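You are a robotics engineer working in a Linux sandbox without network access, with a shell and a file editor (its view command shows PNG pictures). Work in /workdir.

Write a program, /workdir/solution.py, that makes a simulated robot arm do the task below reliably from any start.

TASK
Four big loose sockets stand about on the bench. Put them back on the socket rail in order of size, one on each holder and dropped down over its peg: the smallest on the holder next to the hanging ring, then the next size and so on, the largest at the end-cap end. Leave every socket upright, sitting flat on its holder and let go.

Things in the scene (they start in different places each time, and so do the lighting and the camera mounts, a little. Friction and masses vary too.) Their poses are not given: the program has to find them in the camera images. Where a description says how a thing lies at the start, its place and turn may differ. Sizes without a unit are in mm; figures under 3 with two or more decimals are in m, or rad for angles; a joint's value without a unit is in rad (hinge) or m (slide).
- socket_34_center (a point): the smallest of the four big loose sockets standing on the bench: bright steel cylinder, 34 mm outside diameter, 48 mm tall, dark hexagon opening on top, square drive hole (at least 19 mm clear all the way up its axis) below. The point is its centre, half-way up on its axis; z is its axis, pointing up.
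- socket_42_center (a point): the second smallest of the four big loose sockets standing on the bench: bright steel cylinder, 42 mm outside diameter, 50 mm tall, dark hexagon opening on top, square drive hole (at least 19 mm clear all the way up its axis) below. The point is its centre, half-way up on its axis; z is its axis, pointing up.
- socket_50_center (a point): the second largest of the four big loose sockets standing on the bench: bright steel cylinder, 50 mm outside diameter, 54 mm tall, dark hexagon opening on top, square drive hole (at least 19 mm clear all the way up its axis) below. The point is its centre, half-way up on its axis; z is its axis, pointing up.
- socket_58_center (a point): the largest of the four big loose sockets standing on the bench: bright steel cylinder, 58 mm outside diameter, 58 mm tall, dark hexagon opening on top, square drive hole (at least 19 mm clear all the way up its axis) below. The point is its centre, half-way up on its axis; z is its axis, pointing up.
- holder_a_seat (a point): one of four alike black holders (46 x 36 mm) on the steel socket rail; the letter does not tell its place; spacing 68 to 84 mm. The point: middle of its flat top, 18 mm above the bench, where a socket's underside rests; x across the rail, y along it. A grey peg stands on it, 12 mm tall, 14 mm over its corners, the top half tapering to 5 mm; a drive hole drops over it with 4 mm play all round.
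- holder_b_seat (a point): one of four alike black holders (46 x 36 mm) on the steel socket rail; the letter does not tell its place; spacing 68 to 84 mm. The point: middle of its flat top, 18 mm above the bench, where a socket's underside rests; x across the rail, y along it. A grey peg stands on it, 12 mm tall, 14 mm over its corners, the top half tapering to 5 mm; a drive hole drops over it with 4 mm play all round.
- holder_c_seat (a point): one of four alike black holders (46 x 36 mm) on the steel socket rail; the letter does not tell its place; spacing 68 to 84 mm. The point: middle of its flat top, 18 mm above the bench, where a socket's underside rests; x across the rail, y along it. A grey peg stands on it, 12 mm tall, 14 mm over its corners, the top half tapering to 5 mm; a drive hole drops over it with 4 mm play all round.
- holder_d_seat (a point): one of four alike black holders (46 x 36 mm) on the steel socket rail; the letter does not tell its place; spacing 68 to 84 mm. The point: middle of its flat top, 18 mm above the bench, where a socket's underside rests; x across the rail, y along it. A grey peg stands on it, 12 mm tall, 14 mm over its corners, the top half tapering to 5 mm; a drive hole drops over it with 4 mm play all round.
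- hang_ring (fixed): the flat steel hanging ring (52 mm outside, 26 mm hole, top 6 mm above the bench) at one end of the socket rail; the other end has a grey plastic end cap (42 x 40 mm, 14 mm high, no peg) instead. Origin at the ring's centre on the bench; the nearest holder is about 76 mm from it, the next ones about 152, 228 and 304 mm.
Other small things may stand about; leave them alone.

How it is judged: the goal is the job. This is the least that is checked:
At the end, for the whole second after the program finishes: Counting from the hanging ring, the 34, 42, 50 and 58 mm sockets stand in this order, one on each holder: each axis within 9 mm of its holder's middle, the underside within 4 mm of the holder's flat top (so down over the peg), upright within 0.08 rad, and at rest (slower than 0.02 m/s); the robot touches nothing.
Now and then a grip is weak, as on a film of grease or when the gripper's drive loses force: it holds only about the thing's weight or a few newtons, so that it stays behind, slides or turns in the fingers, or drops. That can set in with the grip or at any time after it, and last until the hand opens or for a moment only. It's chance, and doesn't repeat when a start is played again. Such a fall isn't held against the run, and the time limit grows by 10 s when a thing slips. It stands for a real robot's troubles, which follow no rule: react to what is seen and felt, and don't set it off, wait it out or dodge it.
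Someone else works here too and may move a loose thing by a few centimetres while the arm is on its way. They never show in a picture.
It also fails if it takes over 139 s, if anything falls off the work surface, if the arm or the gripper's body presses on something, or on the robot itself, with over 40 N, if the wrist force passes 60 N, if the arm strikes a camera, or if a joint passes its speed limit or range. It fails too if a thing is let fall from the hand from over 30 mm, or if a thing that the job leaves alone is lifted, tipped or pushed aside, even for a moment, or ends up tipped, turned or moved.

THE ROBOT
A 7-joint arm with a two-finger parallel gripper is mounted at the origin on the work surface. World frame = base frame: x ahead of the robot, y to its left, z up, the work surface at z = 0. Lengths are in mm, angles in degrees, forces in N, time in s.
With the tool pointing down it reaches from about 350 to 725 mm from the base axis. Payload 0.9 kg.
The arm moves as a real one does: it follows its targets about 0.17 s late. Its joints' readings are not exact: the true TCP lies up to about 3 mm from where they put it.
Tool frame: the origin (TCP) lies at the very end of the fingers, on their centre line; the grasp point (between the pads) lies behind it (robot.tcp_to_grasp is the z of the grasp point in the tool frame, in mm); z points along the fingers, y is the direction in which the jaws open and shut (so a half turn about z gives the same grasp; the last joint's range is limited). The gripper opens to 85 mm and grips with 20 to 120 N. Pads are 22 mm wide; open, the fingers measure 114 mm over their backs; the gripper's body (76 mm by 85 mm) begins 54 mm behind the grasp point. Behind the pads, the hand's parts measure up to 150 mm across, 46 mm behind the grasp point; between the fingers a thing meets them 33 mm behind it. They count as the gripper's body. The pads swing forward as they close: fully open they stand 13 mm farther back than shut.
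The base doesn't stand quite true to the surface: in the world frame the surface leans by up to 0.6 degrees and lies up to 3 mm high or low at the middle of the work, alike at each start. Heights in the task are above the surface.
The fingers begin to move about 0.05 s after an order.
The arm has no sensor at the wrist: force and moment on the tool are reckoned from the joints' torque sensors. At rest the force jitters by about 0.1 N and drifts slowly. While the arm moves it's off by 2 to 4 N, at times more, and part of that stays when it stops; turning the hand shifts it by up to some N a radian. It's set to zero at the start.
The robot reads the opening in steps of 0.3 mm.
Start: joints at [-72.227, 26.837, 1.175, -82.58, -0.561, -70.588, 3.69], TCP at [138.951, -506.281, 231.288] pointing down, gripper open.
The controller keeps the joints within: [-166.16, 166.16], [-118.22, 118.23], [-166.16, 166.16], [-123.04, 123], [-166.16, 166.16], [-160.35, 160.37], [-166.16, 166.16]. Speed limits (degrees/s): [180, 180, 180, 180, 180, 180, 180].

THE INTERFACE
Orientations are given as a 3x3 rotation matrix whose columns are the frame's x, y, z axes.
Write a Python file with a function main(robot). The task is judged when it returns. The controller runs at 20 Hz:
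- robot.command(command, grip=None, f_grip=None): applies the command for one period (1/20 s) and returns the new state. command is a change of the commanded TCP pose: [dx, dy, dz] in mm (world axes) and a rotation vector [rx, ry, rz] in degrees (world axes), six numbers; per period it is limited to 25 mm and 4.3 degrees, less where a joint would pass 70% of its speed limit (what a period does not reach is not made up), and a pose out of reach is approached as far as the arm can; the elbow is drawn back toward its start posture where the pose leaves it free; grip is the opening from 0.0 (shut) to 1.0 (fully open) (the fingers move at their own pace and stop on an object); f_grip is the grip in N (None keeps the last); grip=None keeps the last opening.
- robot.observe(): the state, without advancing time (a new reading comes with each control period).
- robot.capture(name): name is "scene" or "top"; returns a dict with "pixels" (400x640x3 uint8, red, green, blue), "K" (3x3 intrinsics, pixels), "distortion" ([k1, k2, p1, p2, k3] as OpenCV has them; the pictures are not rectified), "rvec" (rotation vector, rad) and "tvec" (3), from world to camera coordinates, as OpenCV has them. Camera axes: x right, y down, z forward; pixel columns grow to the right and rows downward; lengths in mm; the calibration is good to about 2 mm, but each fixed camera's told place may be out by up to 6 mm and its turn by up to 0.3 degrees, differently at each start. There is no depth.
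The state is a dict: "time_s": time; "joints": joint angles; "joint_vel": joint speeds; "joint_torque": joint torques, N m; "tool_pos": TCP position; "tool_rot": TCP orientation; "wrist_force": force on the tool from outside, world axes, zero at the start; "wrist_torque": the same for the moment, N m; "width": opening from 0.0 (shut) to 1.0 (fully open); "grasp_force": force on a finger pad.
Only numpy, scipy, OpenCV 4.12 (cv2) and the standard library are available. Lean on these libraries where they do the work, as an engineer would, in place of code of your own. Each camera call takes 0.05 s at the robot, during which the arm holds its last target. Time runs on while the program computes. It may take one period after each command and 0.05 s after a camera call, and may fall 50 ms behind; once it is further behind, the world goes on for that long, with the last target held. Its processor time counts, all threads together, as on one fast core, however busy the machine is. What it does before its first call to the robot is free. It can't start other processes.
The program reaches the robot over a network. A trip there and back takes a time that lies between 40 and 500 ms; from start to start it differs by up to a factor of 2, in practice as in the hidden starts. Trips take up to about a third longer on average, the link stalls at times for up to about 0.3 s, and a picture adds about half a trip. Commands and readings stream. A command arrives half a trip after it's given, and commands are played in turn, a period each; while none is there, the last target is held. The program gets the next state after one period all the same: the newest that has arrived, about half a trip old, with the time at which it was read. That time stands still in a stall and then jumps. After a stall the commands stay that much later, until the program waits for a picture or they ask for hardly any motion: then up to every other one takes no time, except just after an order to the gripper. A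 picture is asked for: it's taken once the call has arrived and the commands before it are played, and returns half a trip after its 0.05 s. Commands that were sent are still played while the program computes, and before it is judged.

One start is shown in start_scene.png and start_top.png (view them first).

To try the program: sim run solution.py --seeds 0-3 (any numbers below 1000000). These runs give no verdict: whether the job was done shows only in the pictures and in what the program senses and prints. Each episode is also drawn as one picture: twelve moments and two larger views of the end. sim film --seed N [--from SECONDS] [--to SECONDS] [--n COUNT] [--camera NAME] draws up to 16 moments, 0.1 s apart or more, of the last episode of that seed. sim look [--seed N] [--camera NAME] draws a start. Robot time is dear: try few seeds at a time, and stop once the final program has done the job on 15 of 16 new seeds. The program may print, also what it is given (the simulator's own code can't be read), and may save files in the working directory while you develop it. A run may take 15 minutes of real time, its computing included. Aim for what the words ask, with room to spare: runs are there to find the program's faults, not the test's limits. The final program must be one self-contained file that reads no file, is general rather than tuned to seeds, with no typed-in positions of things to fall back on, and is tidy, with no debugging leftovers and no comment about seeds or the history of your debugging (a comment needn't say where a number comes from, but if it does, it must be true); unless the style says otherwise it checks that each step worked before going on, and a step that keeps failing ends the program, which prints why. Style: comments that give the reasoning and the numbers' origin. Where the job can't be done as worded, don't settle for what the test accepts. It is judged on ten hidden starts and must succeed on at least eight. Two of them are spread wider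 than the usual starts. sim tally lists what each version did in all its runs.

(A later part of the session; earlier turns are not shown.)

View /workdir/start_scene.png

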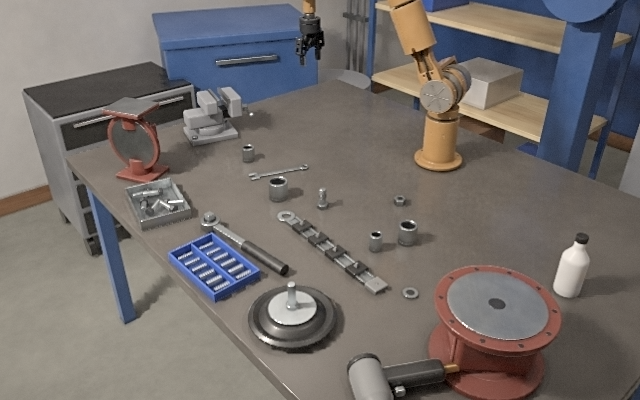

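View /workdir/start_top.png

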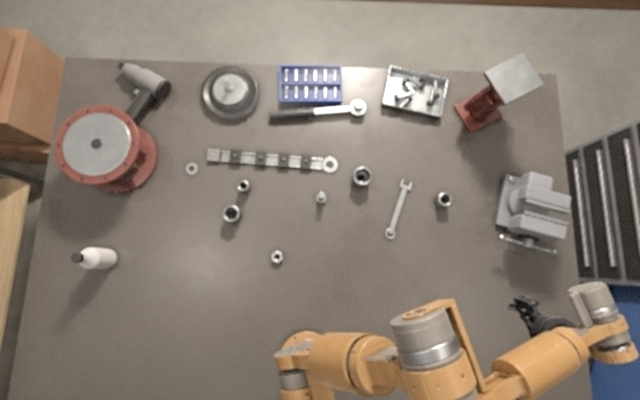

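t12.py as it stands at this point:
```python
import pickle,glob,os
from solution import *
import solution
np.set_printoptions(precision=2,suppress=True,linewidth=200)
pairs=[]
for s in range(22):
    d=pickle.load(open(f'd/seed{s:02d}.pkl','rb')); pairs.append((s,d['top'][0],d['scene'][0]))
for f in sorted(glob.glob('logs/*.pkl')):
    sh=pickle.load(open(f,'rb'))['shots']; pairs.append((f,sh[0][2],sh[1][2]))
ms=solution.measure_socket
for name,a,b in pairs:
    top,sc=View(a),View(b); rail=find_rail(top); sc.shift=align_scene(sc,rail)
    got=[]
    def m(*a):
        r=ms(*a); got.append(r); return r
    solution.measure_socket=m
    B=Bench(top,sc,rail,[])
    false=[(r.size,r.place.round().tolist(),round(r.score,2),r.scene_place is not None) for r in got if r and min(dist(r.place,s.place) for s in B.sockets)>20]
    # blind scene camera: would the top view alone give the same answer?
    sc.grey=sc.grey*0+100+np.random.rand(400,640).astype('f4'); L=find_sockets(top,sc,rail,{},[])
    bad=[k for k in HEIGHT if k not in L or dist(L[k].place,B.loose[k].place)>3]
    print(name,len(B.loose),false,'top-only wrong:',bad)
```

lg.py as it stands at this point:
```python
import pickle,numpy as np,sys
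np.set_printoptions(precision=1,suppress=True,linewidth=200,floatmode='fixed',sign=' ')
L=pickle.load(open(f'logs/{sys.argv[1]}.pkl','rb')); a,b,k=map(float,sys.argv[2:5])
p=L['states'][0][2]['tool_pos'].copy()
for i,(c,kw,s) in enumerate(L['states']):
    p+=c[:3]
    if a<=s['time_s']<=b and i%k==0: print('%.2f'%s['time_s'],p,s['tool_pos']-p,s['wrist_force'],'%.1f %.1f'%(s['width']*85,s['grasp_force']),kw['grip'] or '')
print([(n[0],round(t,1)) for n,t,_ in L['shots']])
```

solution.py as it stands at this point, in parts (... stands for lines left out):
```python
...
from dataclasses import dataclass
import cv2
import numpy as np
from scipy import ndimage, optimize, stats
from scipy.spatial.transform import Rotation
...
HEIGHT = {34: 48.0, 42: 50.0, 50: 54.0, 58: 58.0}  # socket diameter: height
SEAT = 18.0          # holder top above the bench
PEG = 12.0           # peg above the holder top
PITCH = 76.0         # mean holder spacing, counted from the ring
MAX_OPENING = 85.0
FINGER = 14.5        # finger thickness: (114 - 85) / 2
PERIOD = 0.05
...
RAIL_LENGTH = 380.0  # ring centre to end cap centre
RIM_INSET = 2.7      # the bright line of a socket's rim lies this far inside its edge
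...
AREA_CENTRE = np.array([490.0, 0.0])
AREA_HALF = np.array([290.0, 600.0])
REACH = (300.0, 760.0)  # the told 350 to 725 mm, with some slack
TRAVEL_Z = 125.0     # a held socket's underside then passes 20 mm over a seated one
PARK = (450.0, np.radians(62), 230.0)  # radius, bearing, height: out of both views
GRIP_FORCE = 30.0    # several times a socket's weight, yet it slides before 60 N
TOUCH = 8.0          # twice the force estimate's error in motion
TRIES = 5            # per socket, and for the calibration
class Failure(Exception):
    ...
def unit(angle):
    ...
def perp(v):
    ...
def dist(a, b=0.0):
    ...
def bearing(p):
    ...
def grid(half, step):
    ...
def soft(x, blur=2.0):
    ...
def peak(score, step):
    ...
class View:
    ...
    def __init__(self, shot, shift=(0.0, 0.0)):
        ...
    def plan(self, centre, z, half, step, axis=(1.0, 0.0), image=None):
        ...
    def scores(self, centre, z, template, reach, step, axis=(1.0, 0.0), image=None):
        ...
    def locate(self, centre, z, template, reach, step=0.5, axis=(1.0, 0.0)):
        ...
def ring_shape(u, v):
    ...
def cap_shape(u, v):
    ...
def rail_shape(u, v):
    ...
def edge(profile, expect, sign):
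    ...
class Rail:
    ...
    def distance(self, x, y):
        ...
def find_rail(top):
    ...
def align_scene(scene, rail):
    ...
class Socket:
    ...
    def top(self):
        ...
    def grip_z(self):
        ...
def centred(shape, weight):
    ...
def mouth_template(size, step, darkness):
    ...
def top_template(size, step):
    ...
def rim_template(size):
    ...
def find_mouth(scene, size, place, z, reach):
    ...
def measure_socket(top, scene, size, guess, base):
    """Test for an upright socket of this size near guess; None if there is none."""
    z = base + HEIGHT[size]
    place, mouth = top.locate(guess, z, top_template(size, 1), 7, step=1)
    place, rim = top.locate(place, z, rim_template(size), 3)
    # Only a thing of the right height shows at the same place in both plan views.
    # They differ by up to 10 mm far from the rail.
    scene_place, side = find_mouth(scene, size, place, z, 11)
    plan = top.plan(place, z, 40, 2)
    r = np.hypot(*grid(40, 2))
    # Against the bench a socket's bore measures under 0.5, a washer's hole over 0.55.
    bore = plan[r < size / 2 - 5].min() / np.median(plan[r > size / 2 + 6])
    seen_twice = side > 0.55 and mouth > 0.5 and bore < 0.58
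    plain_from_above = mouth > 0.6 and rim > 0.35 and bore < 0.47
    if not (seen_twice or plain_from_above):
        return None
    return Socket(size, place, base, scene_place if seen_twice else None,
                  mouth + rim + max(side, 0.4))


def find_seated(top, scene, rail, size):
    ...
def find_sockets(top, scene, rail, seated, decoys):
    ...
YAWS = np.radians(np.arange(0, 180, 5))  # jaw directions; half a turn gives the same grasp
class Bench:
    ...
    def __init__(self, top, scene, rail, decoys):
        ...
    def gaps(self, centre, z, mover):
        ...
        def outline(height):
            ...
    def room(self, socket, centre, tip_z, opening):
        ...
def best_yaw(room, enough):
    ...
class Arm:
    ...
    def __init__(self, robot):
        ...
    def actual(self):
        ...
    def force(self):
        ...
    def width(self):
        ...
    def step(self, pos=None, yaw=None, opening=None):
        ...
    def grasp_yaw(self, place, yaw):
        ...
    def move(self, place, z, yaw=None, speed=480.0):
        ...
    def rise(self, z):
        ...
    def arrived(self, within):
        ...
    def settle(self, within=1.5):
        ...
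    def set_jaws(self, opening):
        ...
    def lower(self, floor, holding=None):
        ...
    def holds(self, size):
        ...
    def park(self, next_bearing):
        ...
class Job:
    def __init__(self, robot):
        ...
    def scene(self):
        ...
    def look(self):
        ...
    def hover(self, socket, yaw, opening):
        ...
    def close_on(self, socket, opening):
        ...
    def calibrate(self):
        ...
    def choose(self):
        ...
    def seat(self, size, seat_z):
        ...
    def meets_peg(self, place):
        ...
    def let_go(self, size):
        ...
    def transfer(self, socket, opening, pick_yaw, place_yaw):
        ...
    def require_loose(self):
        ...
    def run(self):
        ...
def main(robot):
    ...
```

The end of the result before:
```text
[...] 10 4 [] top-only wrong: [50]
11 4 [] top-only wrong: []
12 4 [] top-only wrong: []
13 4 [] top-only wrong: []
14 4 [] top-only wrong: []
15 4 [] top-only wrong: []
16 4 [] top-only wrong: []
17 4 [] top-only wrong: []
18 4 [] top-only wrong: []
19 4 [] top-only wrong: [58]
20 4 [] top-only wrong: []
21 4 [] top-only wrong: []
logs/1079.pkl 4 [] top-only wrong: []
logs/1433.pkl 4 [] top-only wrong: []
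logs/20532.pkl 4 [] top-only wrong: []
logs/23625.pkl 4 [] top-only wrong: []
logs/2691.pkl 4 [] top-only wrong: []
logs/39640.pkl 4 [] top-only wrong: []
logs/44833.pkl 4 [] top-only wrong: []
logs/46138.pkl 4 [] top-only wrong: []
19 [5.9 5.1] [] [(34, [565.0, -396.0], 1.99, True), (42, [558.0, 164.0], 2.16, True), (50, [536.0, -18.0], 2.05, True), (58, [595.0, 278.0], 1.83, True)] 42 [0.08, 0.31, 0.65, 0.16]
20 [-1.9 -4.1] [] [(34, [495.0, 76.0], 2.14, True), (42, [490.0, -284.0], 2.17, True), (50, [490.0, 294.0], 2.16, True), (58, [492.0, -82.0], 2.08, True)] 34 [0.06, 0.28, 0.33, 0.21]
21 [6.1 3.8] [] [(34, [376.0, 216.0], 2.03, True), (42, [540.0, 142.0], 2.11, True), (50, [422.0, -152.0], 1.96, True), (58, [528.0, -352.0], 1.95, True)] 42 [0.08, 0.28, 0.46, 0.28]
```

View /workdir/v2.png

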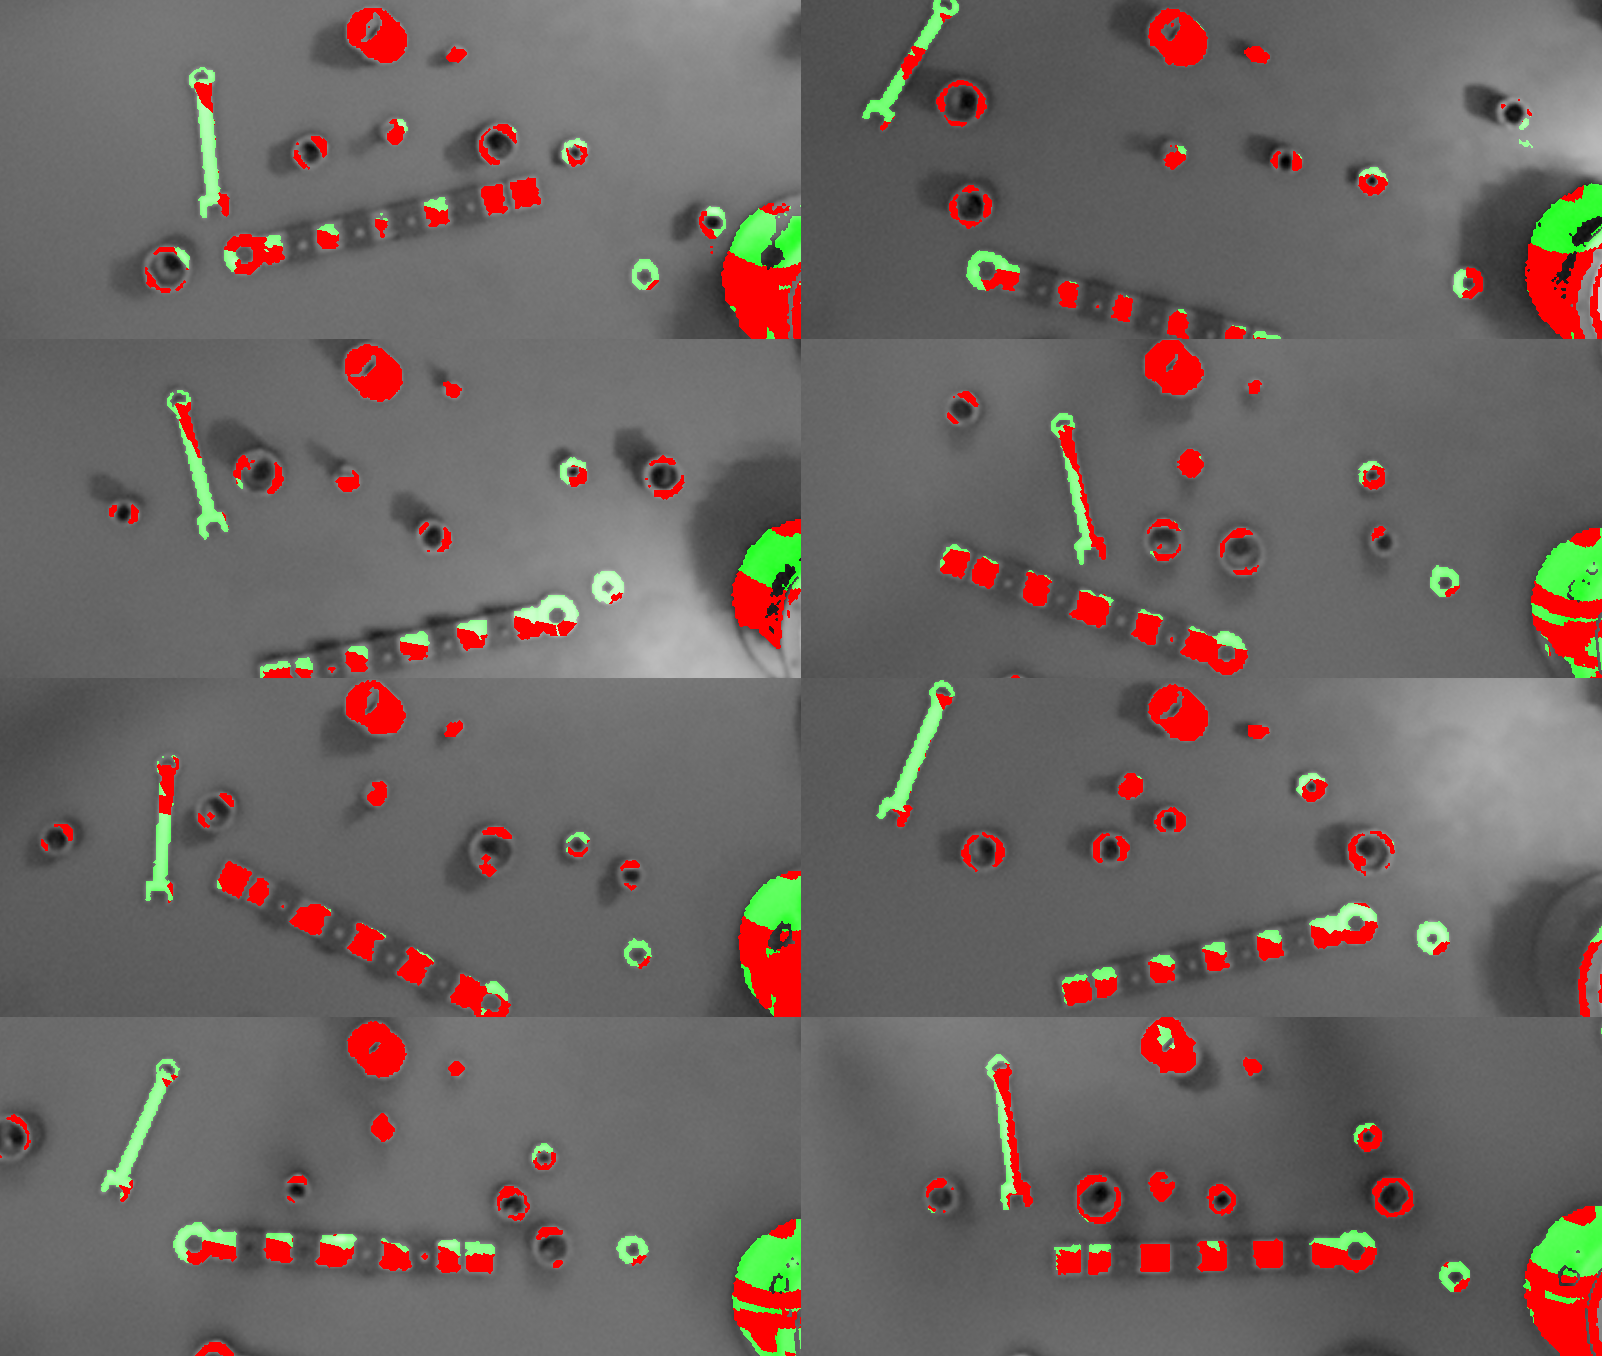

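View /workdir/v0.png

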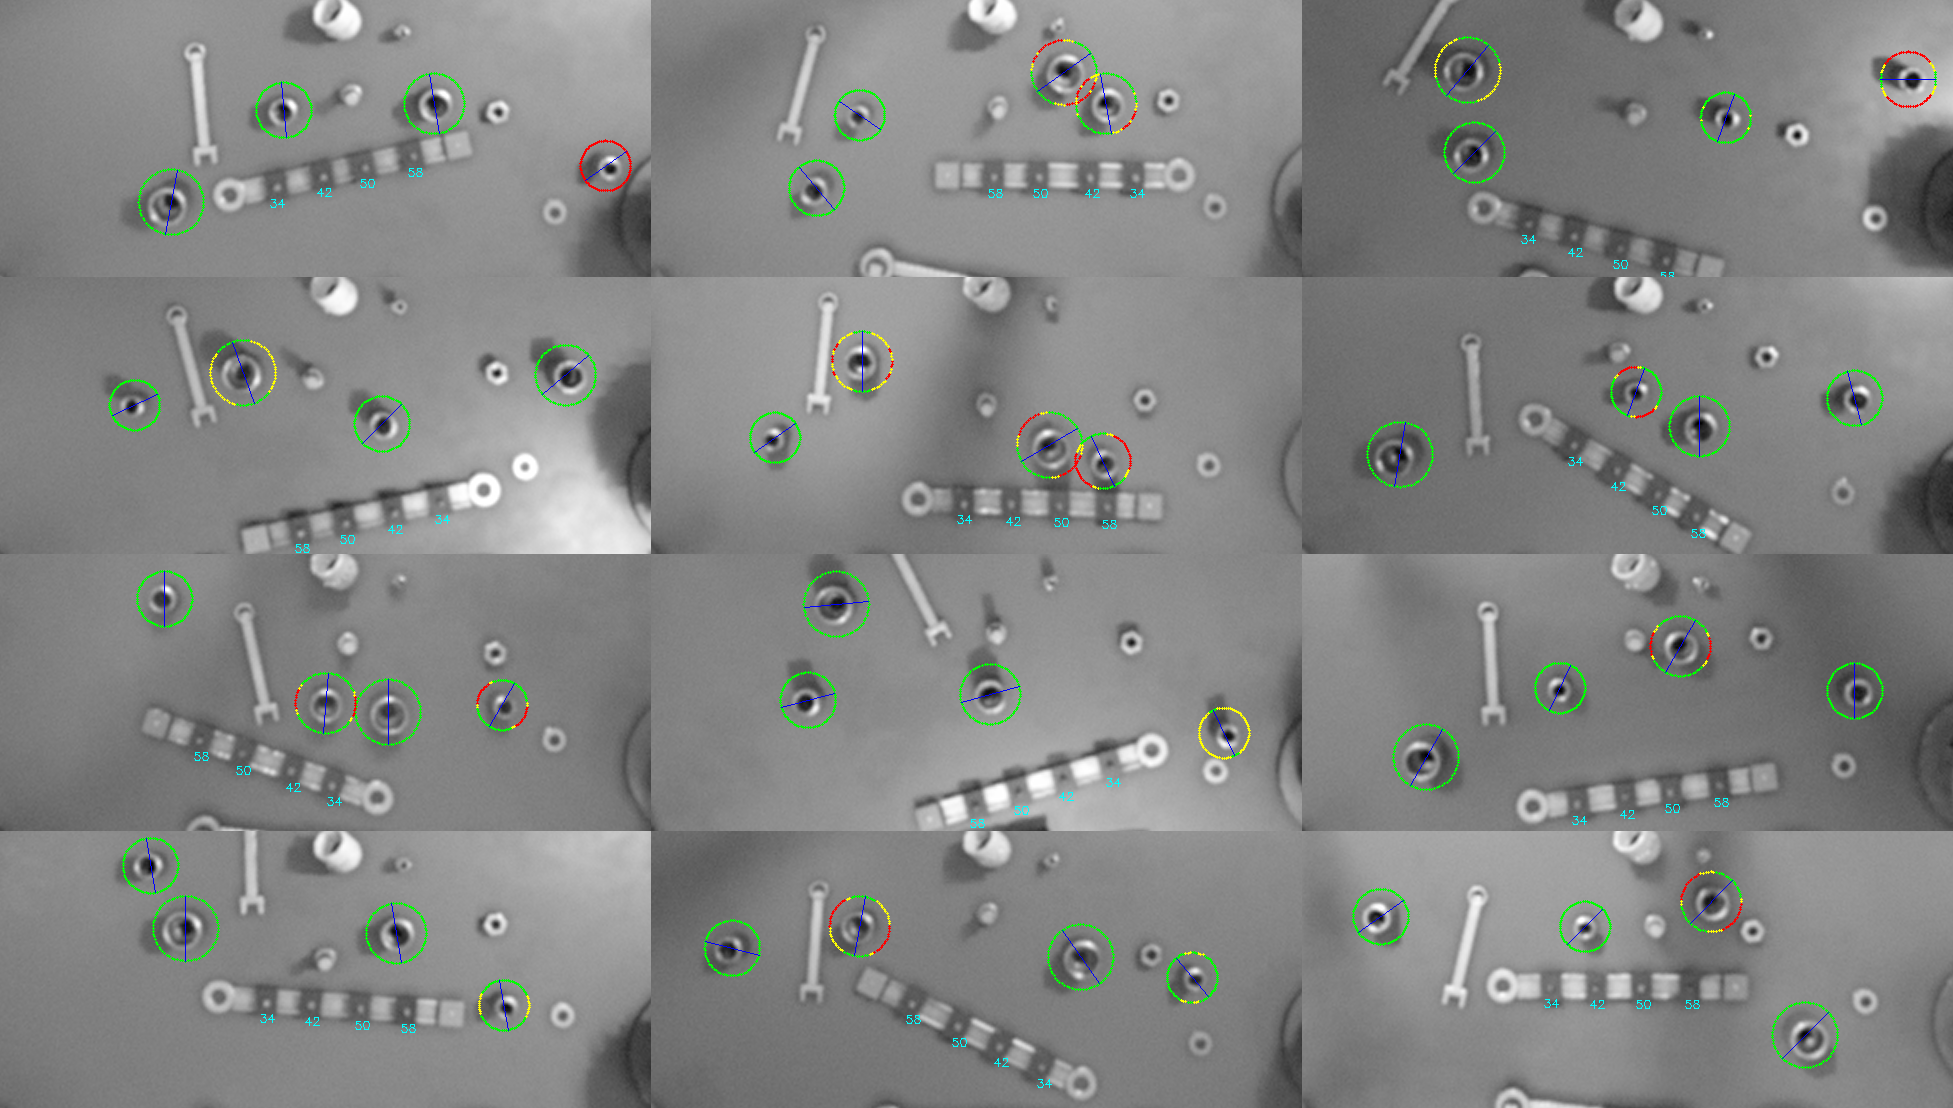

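```bash
cd /workdir; sed -i 's/plain_from_above = mouth > 0.6 /plain_from_above = mouth > 0.55 /' solution.py; OMP_NUM_THREADS=1 python3 t12.py | grep -v '4 \[\] top-only wrong: \[\]'
cat > inj.txt <<'E'

_tr, _seat0, _hover, _move = Job.transfer, Job.seat, Job.hover, Arm.move
N = [0]; MODE = [None]
def transfer(self, socket, opening, a, b):
    N[0] += 1; MODE[0] = m = PLAN[N[0] - 1] if N[0] <= len(PLAN) else None
    print('INJECT', m, socket.size, self.arm.state['time_s'])
    keep = self.rail.holders[socket.size].copy()
    if m == 'holder': self.rail.holders[socket.size] = keep + [-6, 9]
    if m == 'far': self.rail.holders[socket.size] = keep + [23, 0]
    if m == 'rim': socket.place = socket.place + 16 * unit(a)
    _tr(self, socket, opening, a, b); self.rail.holders[socket.size] = keep
def seat0(self, size, z): return _seat0(self, size, z - 10 * (MODE[0] == 'slid'))
def move(self, place, z, yaw=None, speed=480.0):
    if MODE[0] == 'drop' and speed == 250 and yaw is not None:
        step = self.step; p0 = self.pos[:2].copy(); MODE[0] = None
        def st(pos=None, yaw=None, opening=None):
            f = dist(self.pos[:2], p0) / dist(place, p0)
            step(pos, yaw, 70 if f > .35 else None)
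        self.step = st; _move(self, place, z, yaw, speed); del self.step
    else: _move(self, place, z, yaw, speed)
Job.transfer, Job.seat, Arm.move = transfer, seat0, move
E
(cat solution.py; echo "PLAN=['holder','slid','rim','drop']"; cat inj.txt wrap.txt) > dev.py; sim run dev.py --seeds 12
```

```text
1 4 [(34, [436.0, 304.0], 1.4, False)] top-only wrong: []
4 4 [(34, [472.0, 266.0], 1.43, False)] top-only wrong: []
5 4 [(34, [404.0, 220.0], 1.38, False)] top-only wrong: []
10 4 [(34, [474.0, 276.0], 1.4, False)] top-only wrong: []
14 4 [(34, [425.0, 260.0], 1.43, False)] top-only wrong: []
16 4 [(34, [447.0, 202.0], 1.41, False)] top-only wrong: []
17 4 [(34, [486.0, 226.0], 1.45, False)] top-only wrong: []
19 4 [(34, [416.0, 258.0], 1.42, False)] top-only wrong: [58]
logs/1433.pkl 4 [(34, [404.0, 220.0], 1.38, False)] top-only wrong: []
logs/23625.pkl 4 [(34, [436.0, 304.0], 1.4, False)] top-only wrong: []
logs/39640.pkl 4 [(34, [472.0, 266.0], 1.43, False)] top-only wrong: []
seed 12: ran (119.53 s, 3.43 s of it while the program computed)
  peaks (forces smoothed over 0.04 s; joint_speed as a share of its limit): {'wrist_N': 28.59, 'joint_speed': 0.54}
  printed:
    camera offset [ 0.3 -2.6] mm
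    INJECT holder 42 17.1917
    socket 42 slipped out of the fingers
    26 s: seated []
    INJECT slid 42 26.4167
    socket 42 stops 10 mm high
      seat 42 True dz 0.4 shift [0. 0.] maxside 9.9 maxz 23.8 q7 117
      seated 42 off [ 1.  -1.5] scene [-1.  1.] 2.16
    48 s: seated [42]
    INJECT rim 58 48.4667
    the fingers met something on the way down to socket 58
    56 s: seated [42]
    INJECT drop 58 56.1333
    socket 58 slipped out of the fingers
    68 s: seated [42]
    INJECT None 58 67.5583
      seat 58 True dz 0.7 shift [0. 0.] maxside 5.0 maxz 21.1 q7 120
      seated 58 off [ 2.5 -1. ] scene [1. 3.] 2.02
    84 s: seated [42, 58]
    INJECT None 50 84.4667
      seat 50 True dz 2.4 shift [0. 0.] maxside 4.3 maxz 19.9 q7 88
      seated 50 off [1. 1.] scene [0. 2.] 2.22
    101 s: seated [42, 50, 58]
    INJECT None 34 101.05
      seat 34 True dz -1.0 shift [0. 0.] maxside 6.3 maxz 19.8 q7 99
      seated 34 off [ 1.  -1.5] scene [-1.  1.] 2.01
    118 s: seated [34, 42, 50, 58]
    done: all four sockets are seen seated in order
    log 11251
seed 12 drawn, picture: /workdir/pics/film_32_12.png
1 run
```

```bash
cd /workdir; sed -i 's/plain_from_above = mouth > 0.55 /plain_from_above = mouth > 0.6 /' solution.py; python3 lg.py 11251 22.6 24.5 2 | cut -c1-110
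(cat solution.py; echo "PLAN=['holder','drop','drop','far']"; cat inj.txt wrap.txt) > dev.py; sim run dev.py --seeds 9
```

```text
22.62 [429.8 -93.6  30.1] [ 0.1 -0.3  4.2] [-1.7  0.4 -0.1] 60.0 0.0 
22.72 [429.8 -93.6  28.7] [ 0.1 -0.4  4.2] [-1.5  0.3  0.0] 60.0 0.0 
22.82 [429.8 -93.6  27.1] [ 0.1 -0.3  4.2] [-1.8  0.6  0.2] 60.0 0.0 
22.92 [429.8 -93.6  26.0] [ 0.1 -0.3  3.8] [-2.1  0.4  0.4] 60.0 0.0 
23.02 [429.8 -93.6  26.0] [ 0.1 -0.4  2.2] [-2.4  0.3  0.7] 60.0 0.0 
23.12 [429.8 -93.6  26.0] [-0.0 -0.3  1.1] [-2.7  0.1  0.7] 60.0 0.0 
23.21 [429.8 -93.6  26.0] [-0.0 -0.3  0.8] [-2.7  0.1  0.4] 60.0 0.0 
23.32 [429.8 -93.6  26.0] [ 0.0 -0.4  0.6] [-2.5  0.1  0.2] 50.6 0.0 
23.43 [429.8 -93.6  26.0] [ 0.2 -0.5  0.7] [-4.0  2.8 17.8] 41.0 29.4 
23.52 [429.8 -93.6  26.0] [ 0.2 -0.5  0.7] [-4.9  2.6 20.7] 41.0 29.7 
23.62 [429.8 -93.6  26.0] [ 0.1 -0.4  0.4] [-1.9 -0.7 -0.5] 40.4 24.1 
23.73 [429.8 -93.6  26.0] [ 0.1 -0.4  0.3] [-2.3  0.2  0.7] 40.7 8.4 
23.82 [429.8 -93.6  27.2] [ 0.1 -0.4 -1.0] [-1.7  0.1  0.7] 40.7 8.3 
23.93 [429.8 -93.6  36.8] [  0.1  -0.4 -10.6] [-1.3  0.0  0.7] 40.7 8.3 
24.02 [429.8 -93.6  54.0] [ -0.1  -0.4 -27.2] [-0.7  0.0 -2.2] 40.7 7.8 
24.12 [429.8 -93.6  75.5] [ -2.9   0.3 -42.9] [-1.0  0.2 -3.1] 40.7 6.8 
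24.23 [429.8 -93.6  97.0] [ -3.2   0.7 -49.0] [-3.1  1.3 -1.8] 40.4 4.8 
24.32 [429.8 -93.6 114.2] [ -2.3   0.2 -46.7] [-1.1  1.1 -0.4] 25.4 0.0 
24.43 [429.8 -93.6 123.8] [ -1.8   0.1 -35.8] [-2.0 -0.3 -0.5] 9.4 0.0 
[('t', 0.1), ('s', 0.3), ('s', 3.9), ('t', 17.4), ('s', 17.5), ('s', 20.0), ('t', 26.6), ('s', 26.7), ('s', 29
seed 9: ran (104.72 s, 3.1 s of it while the program computed)
  peaks (forces smoothed over 0.04 s; joint_speed as a share of its limit): {'wrist_N': 28.54, 'joint_speed': 0.38}; upsets: ['socket_34 was moved 22 mm at 20.3 s']
  printed:
    camera offset [-7.2 -2.3] mm
    INJECT holder 34 18.35
    socket 34 is not where it was; looking again
    23 s: seated []
    INJECT drop 34 22.7333
    socket 34 slipped out of the fingers
    35 s: seated []
    INJECT drop 34 34.7167
    socket 34 slipped out of the fingers
    48 s: seated []
    INJECT far 50 47.8667
    socket 50 stops 12 mm high
      seat 50 True dz 1.1 shift [7. 0.] maxside 1.9 maxz 18.0 q7 -135
    68 s: seated []
    INJECT None 58 67.775
      seat 58 True dz -1.4 shift [0. 0.] maxside 4.6 maxz 21.0 q7 -68
      seated 58 off [ 0.5 -0.5] scene [ 1. -1.] 1.93
    85 s: seated [58]
    INJECT None 42 84.875
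      seat 42 True dz -0.6 shift [0. 0.] maxside 3.8 maxz 27.5 q7 -46
      seated 42 off [ 1.  -2.5] scene [-1.  0.] 2.06
    102 s: seated [42, 58]
    stopped: no upright socket of size [34, 50] in reach
    log 19356
seed 9 drawn, picture: /workdir/pics/film_33_9.png
1 run
```

View /workdir/pics/film_33_9.png

```bash
cd /workdir; cat > sh.py <<'E'
import pickle,cv2,numpy as np,sys
sh=pickle.load(open(f'logs/{sys.argv[1]}.pkl','rb'))['shots']; T=[]
for k,(n,t,r) in enumerate(sh):
    if n=='top' and float(sys.argv[2])<=t<=float(sys.argv[3]):
        im=np.hstack([r['pixels'][110:270,170:470],sh[k+1][2]['pixels'][150:310,200:500]])[...,::-1]
        im=cv2.resize(im,None,fx=3,fy=3,interpolation=cv2.INTER_CUBIC); cv2.putText(im,'%.0f'%t,(5,25),0,1,(0,255,255),2); T.append(im)
cv2.imwrite('v0.png',np.vstack(T))
E
python3 sh.py 19356 30 70
```

View /workdir/v0.png

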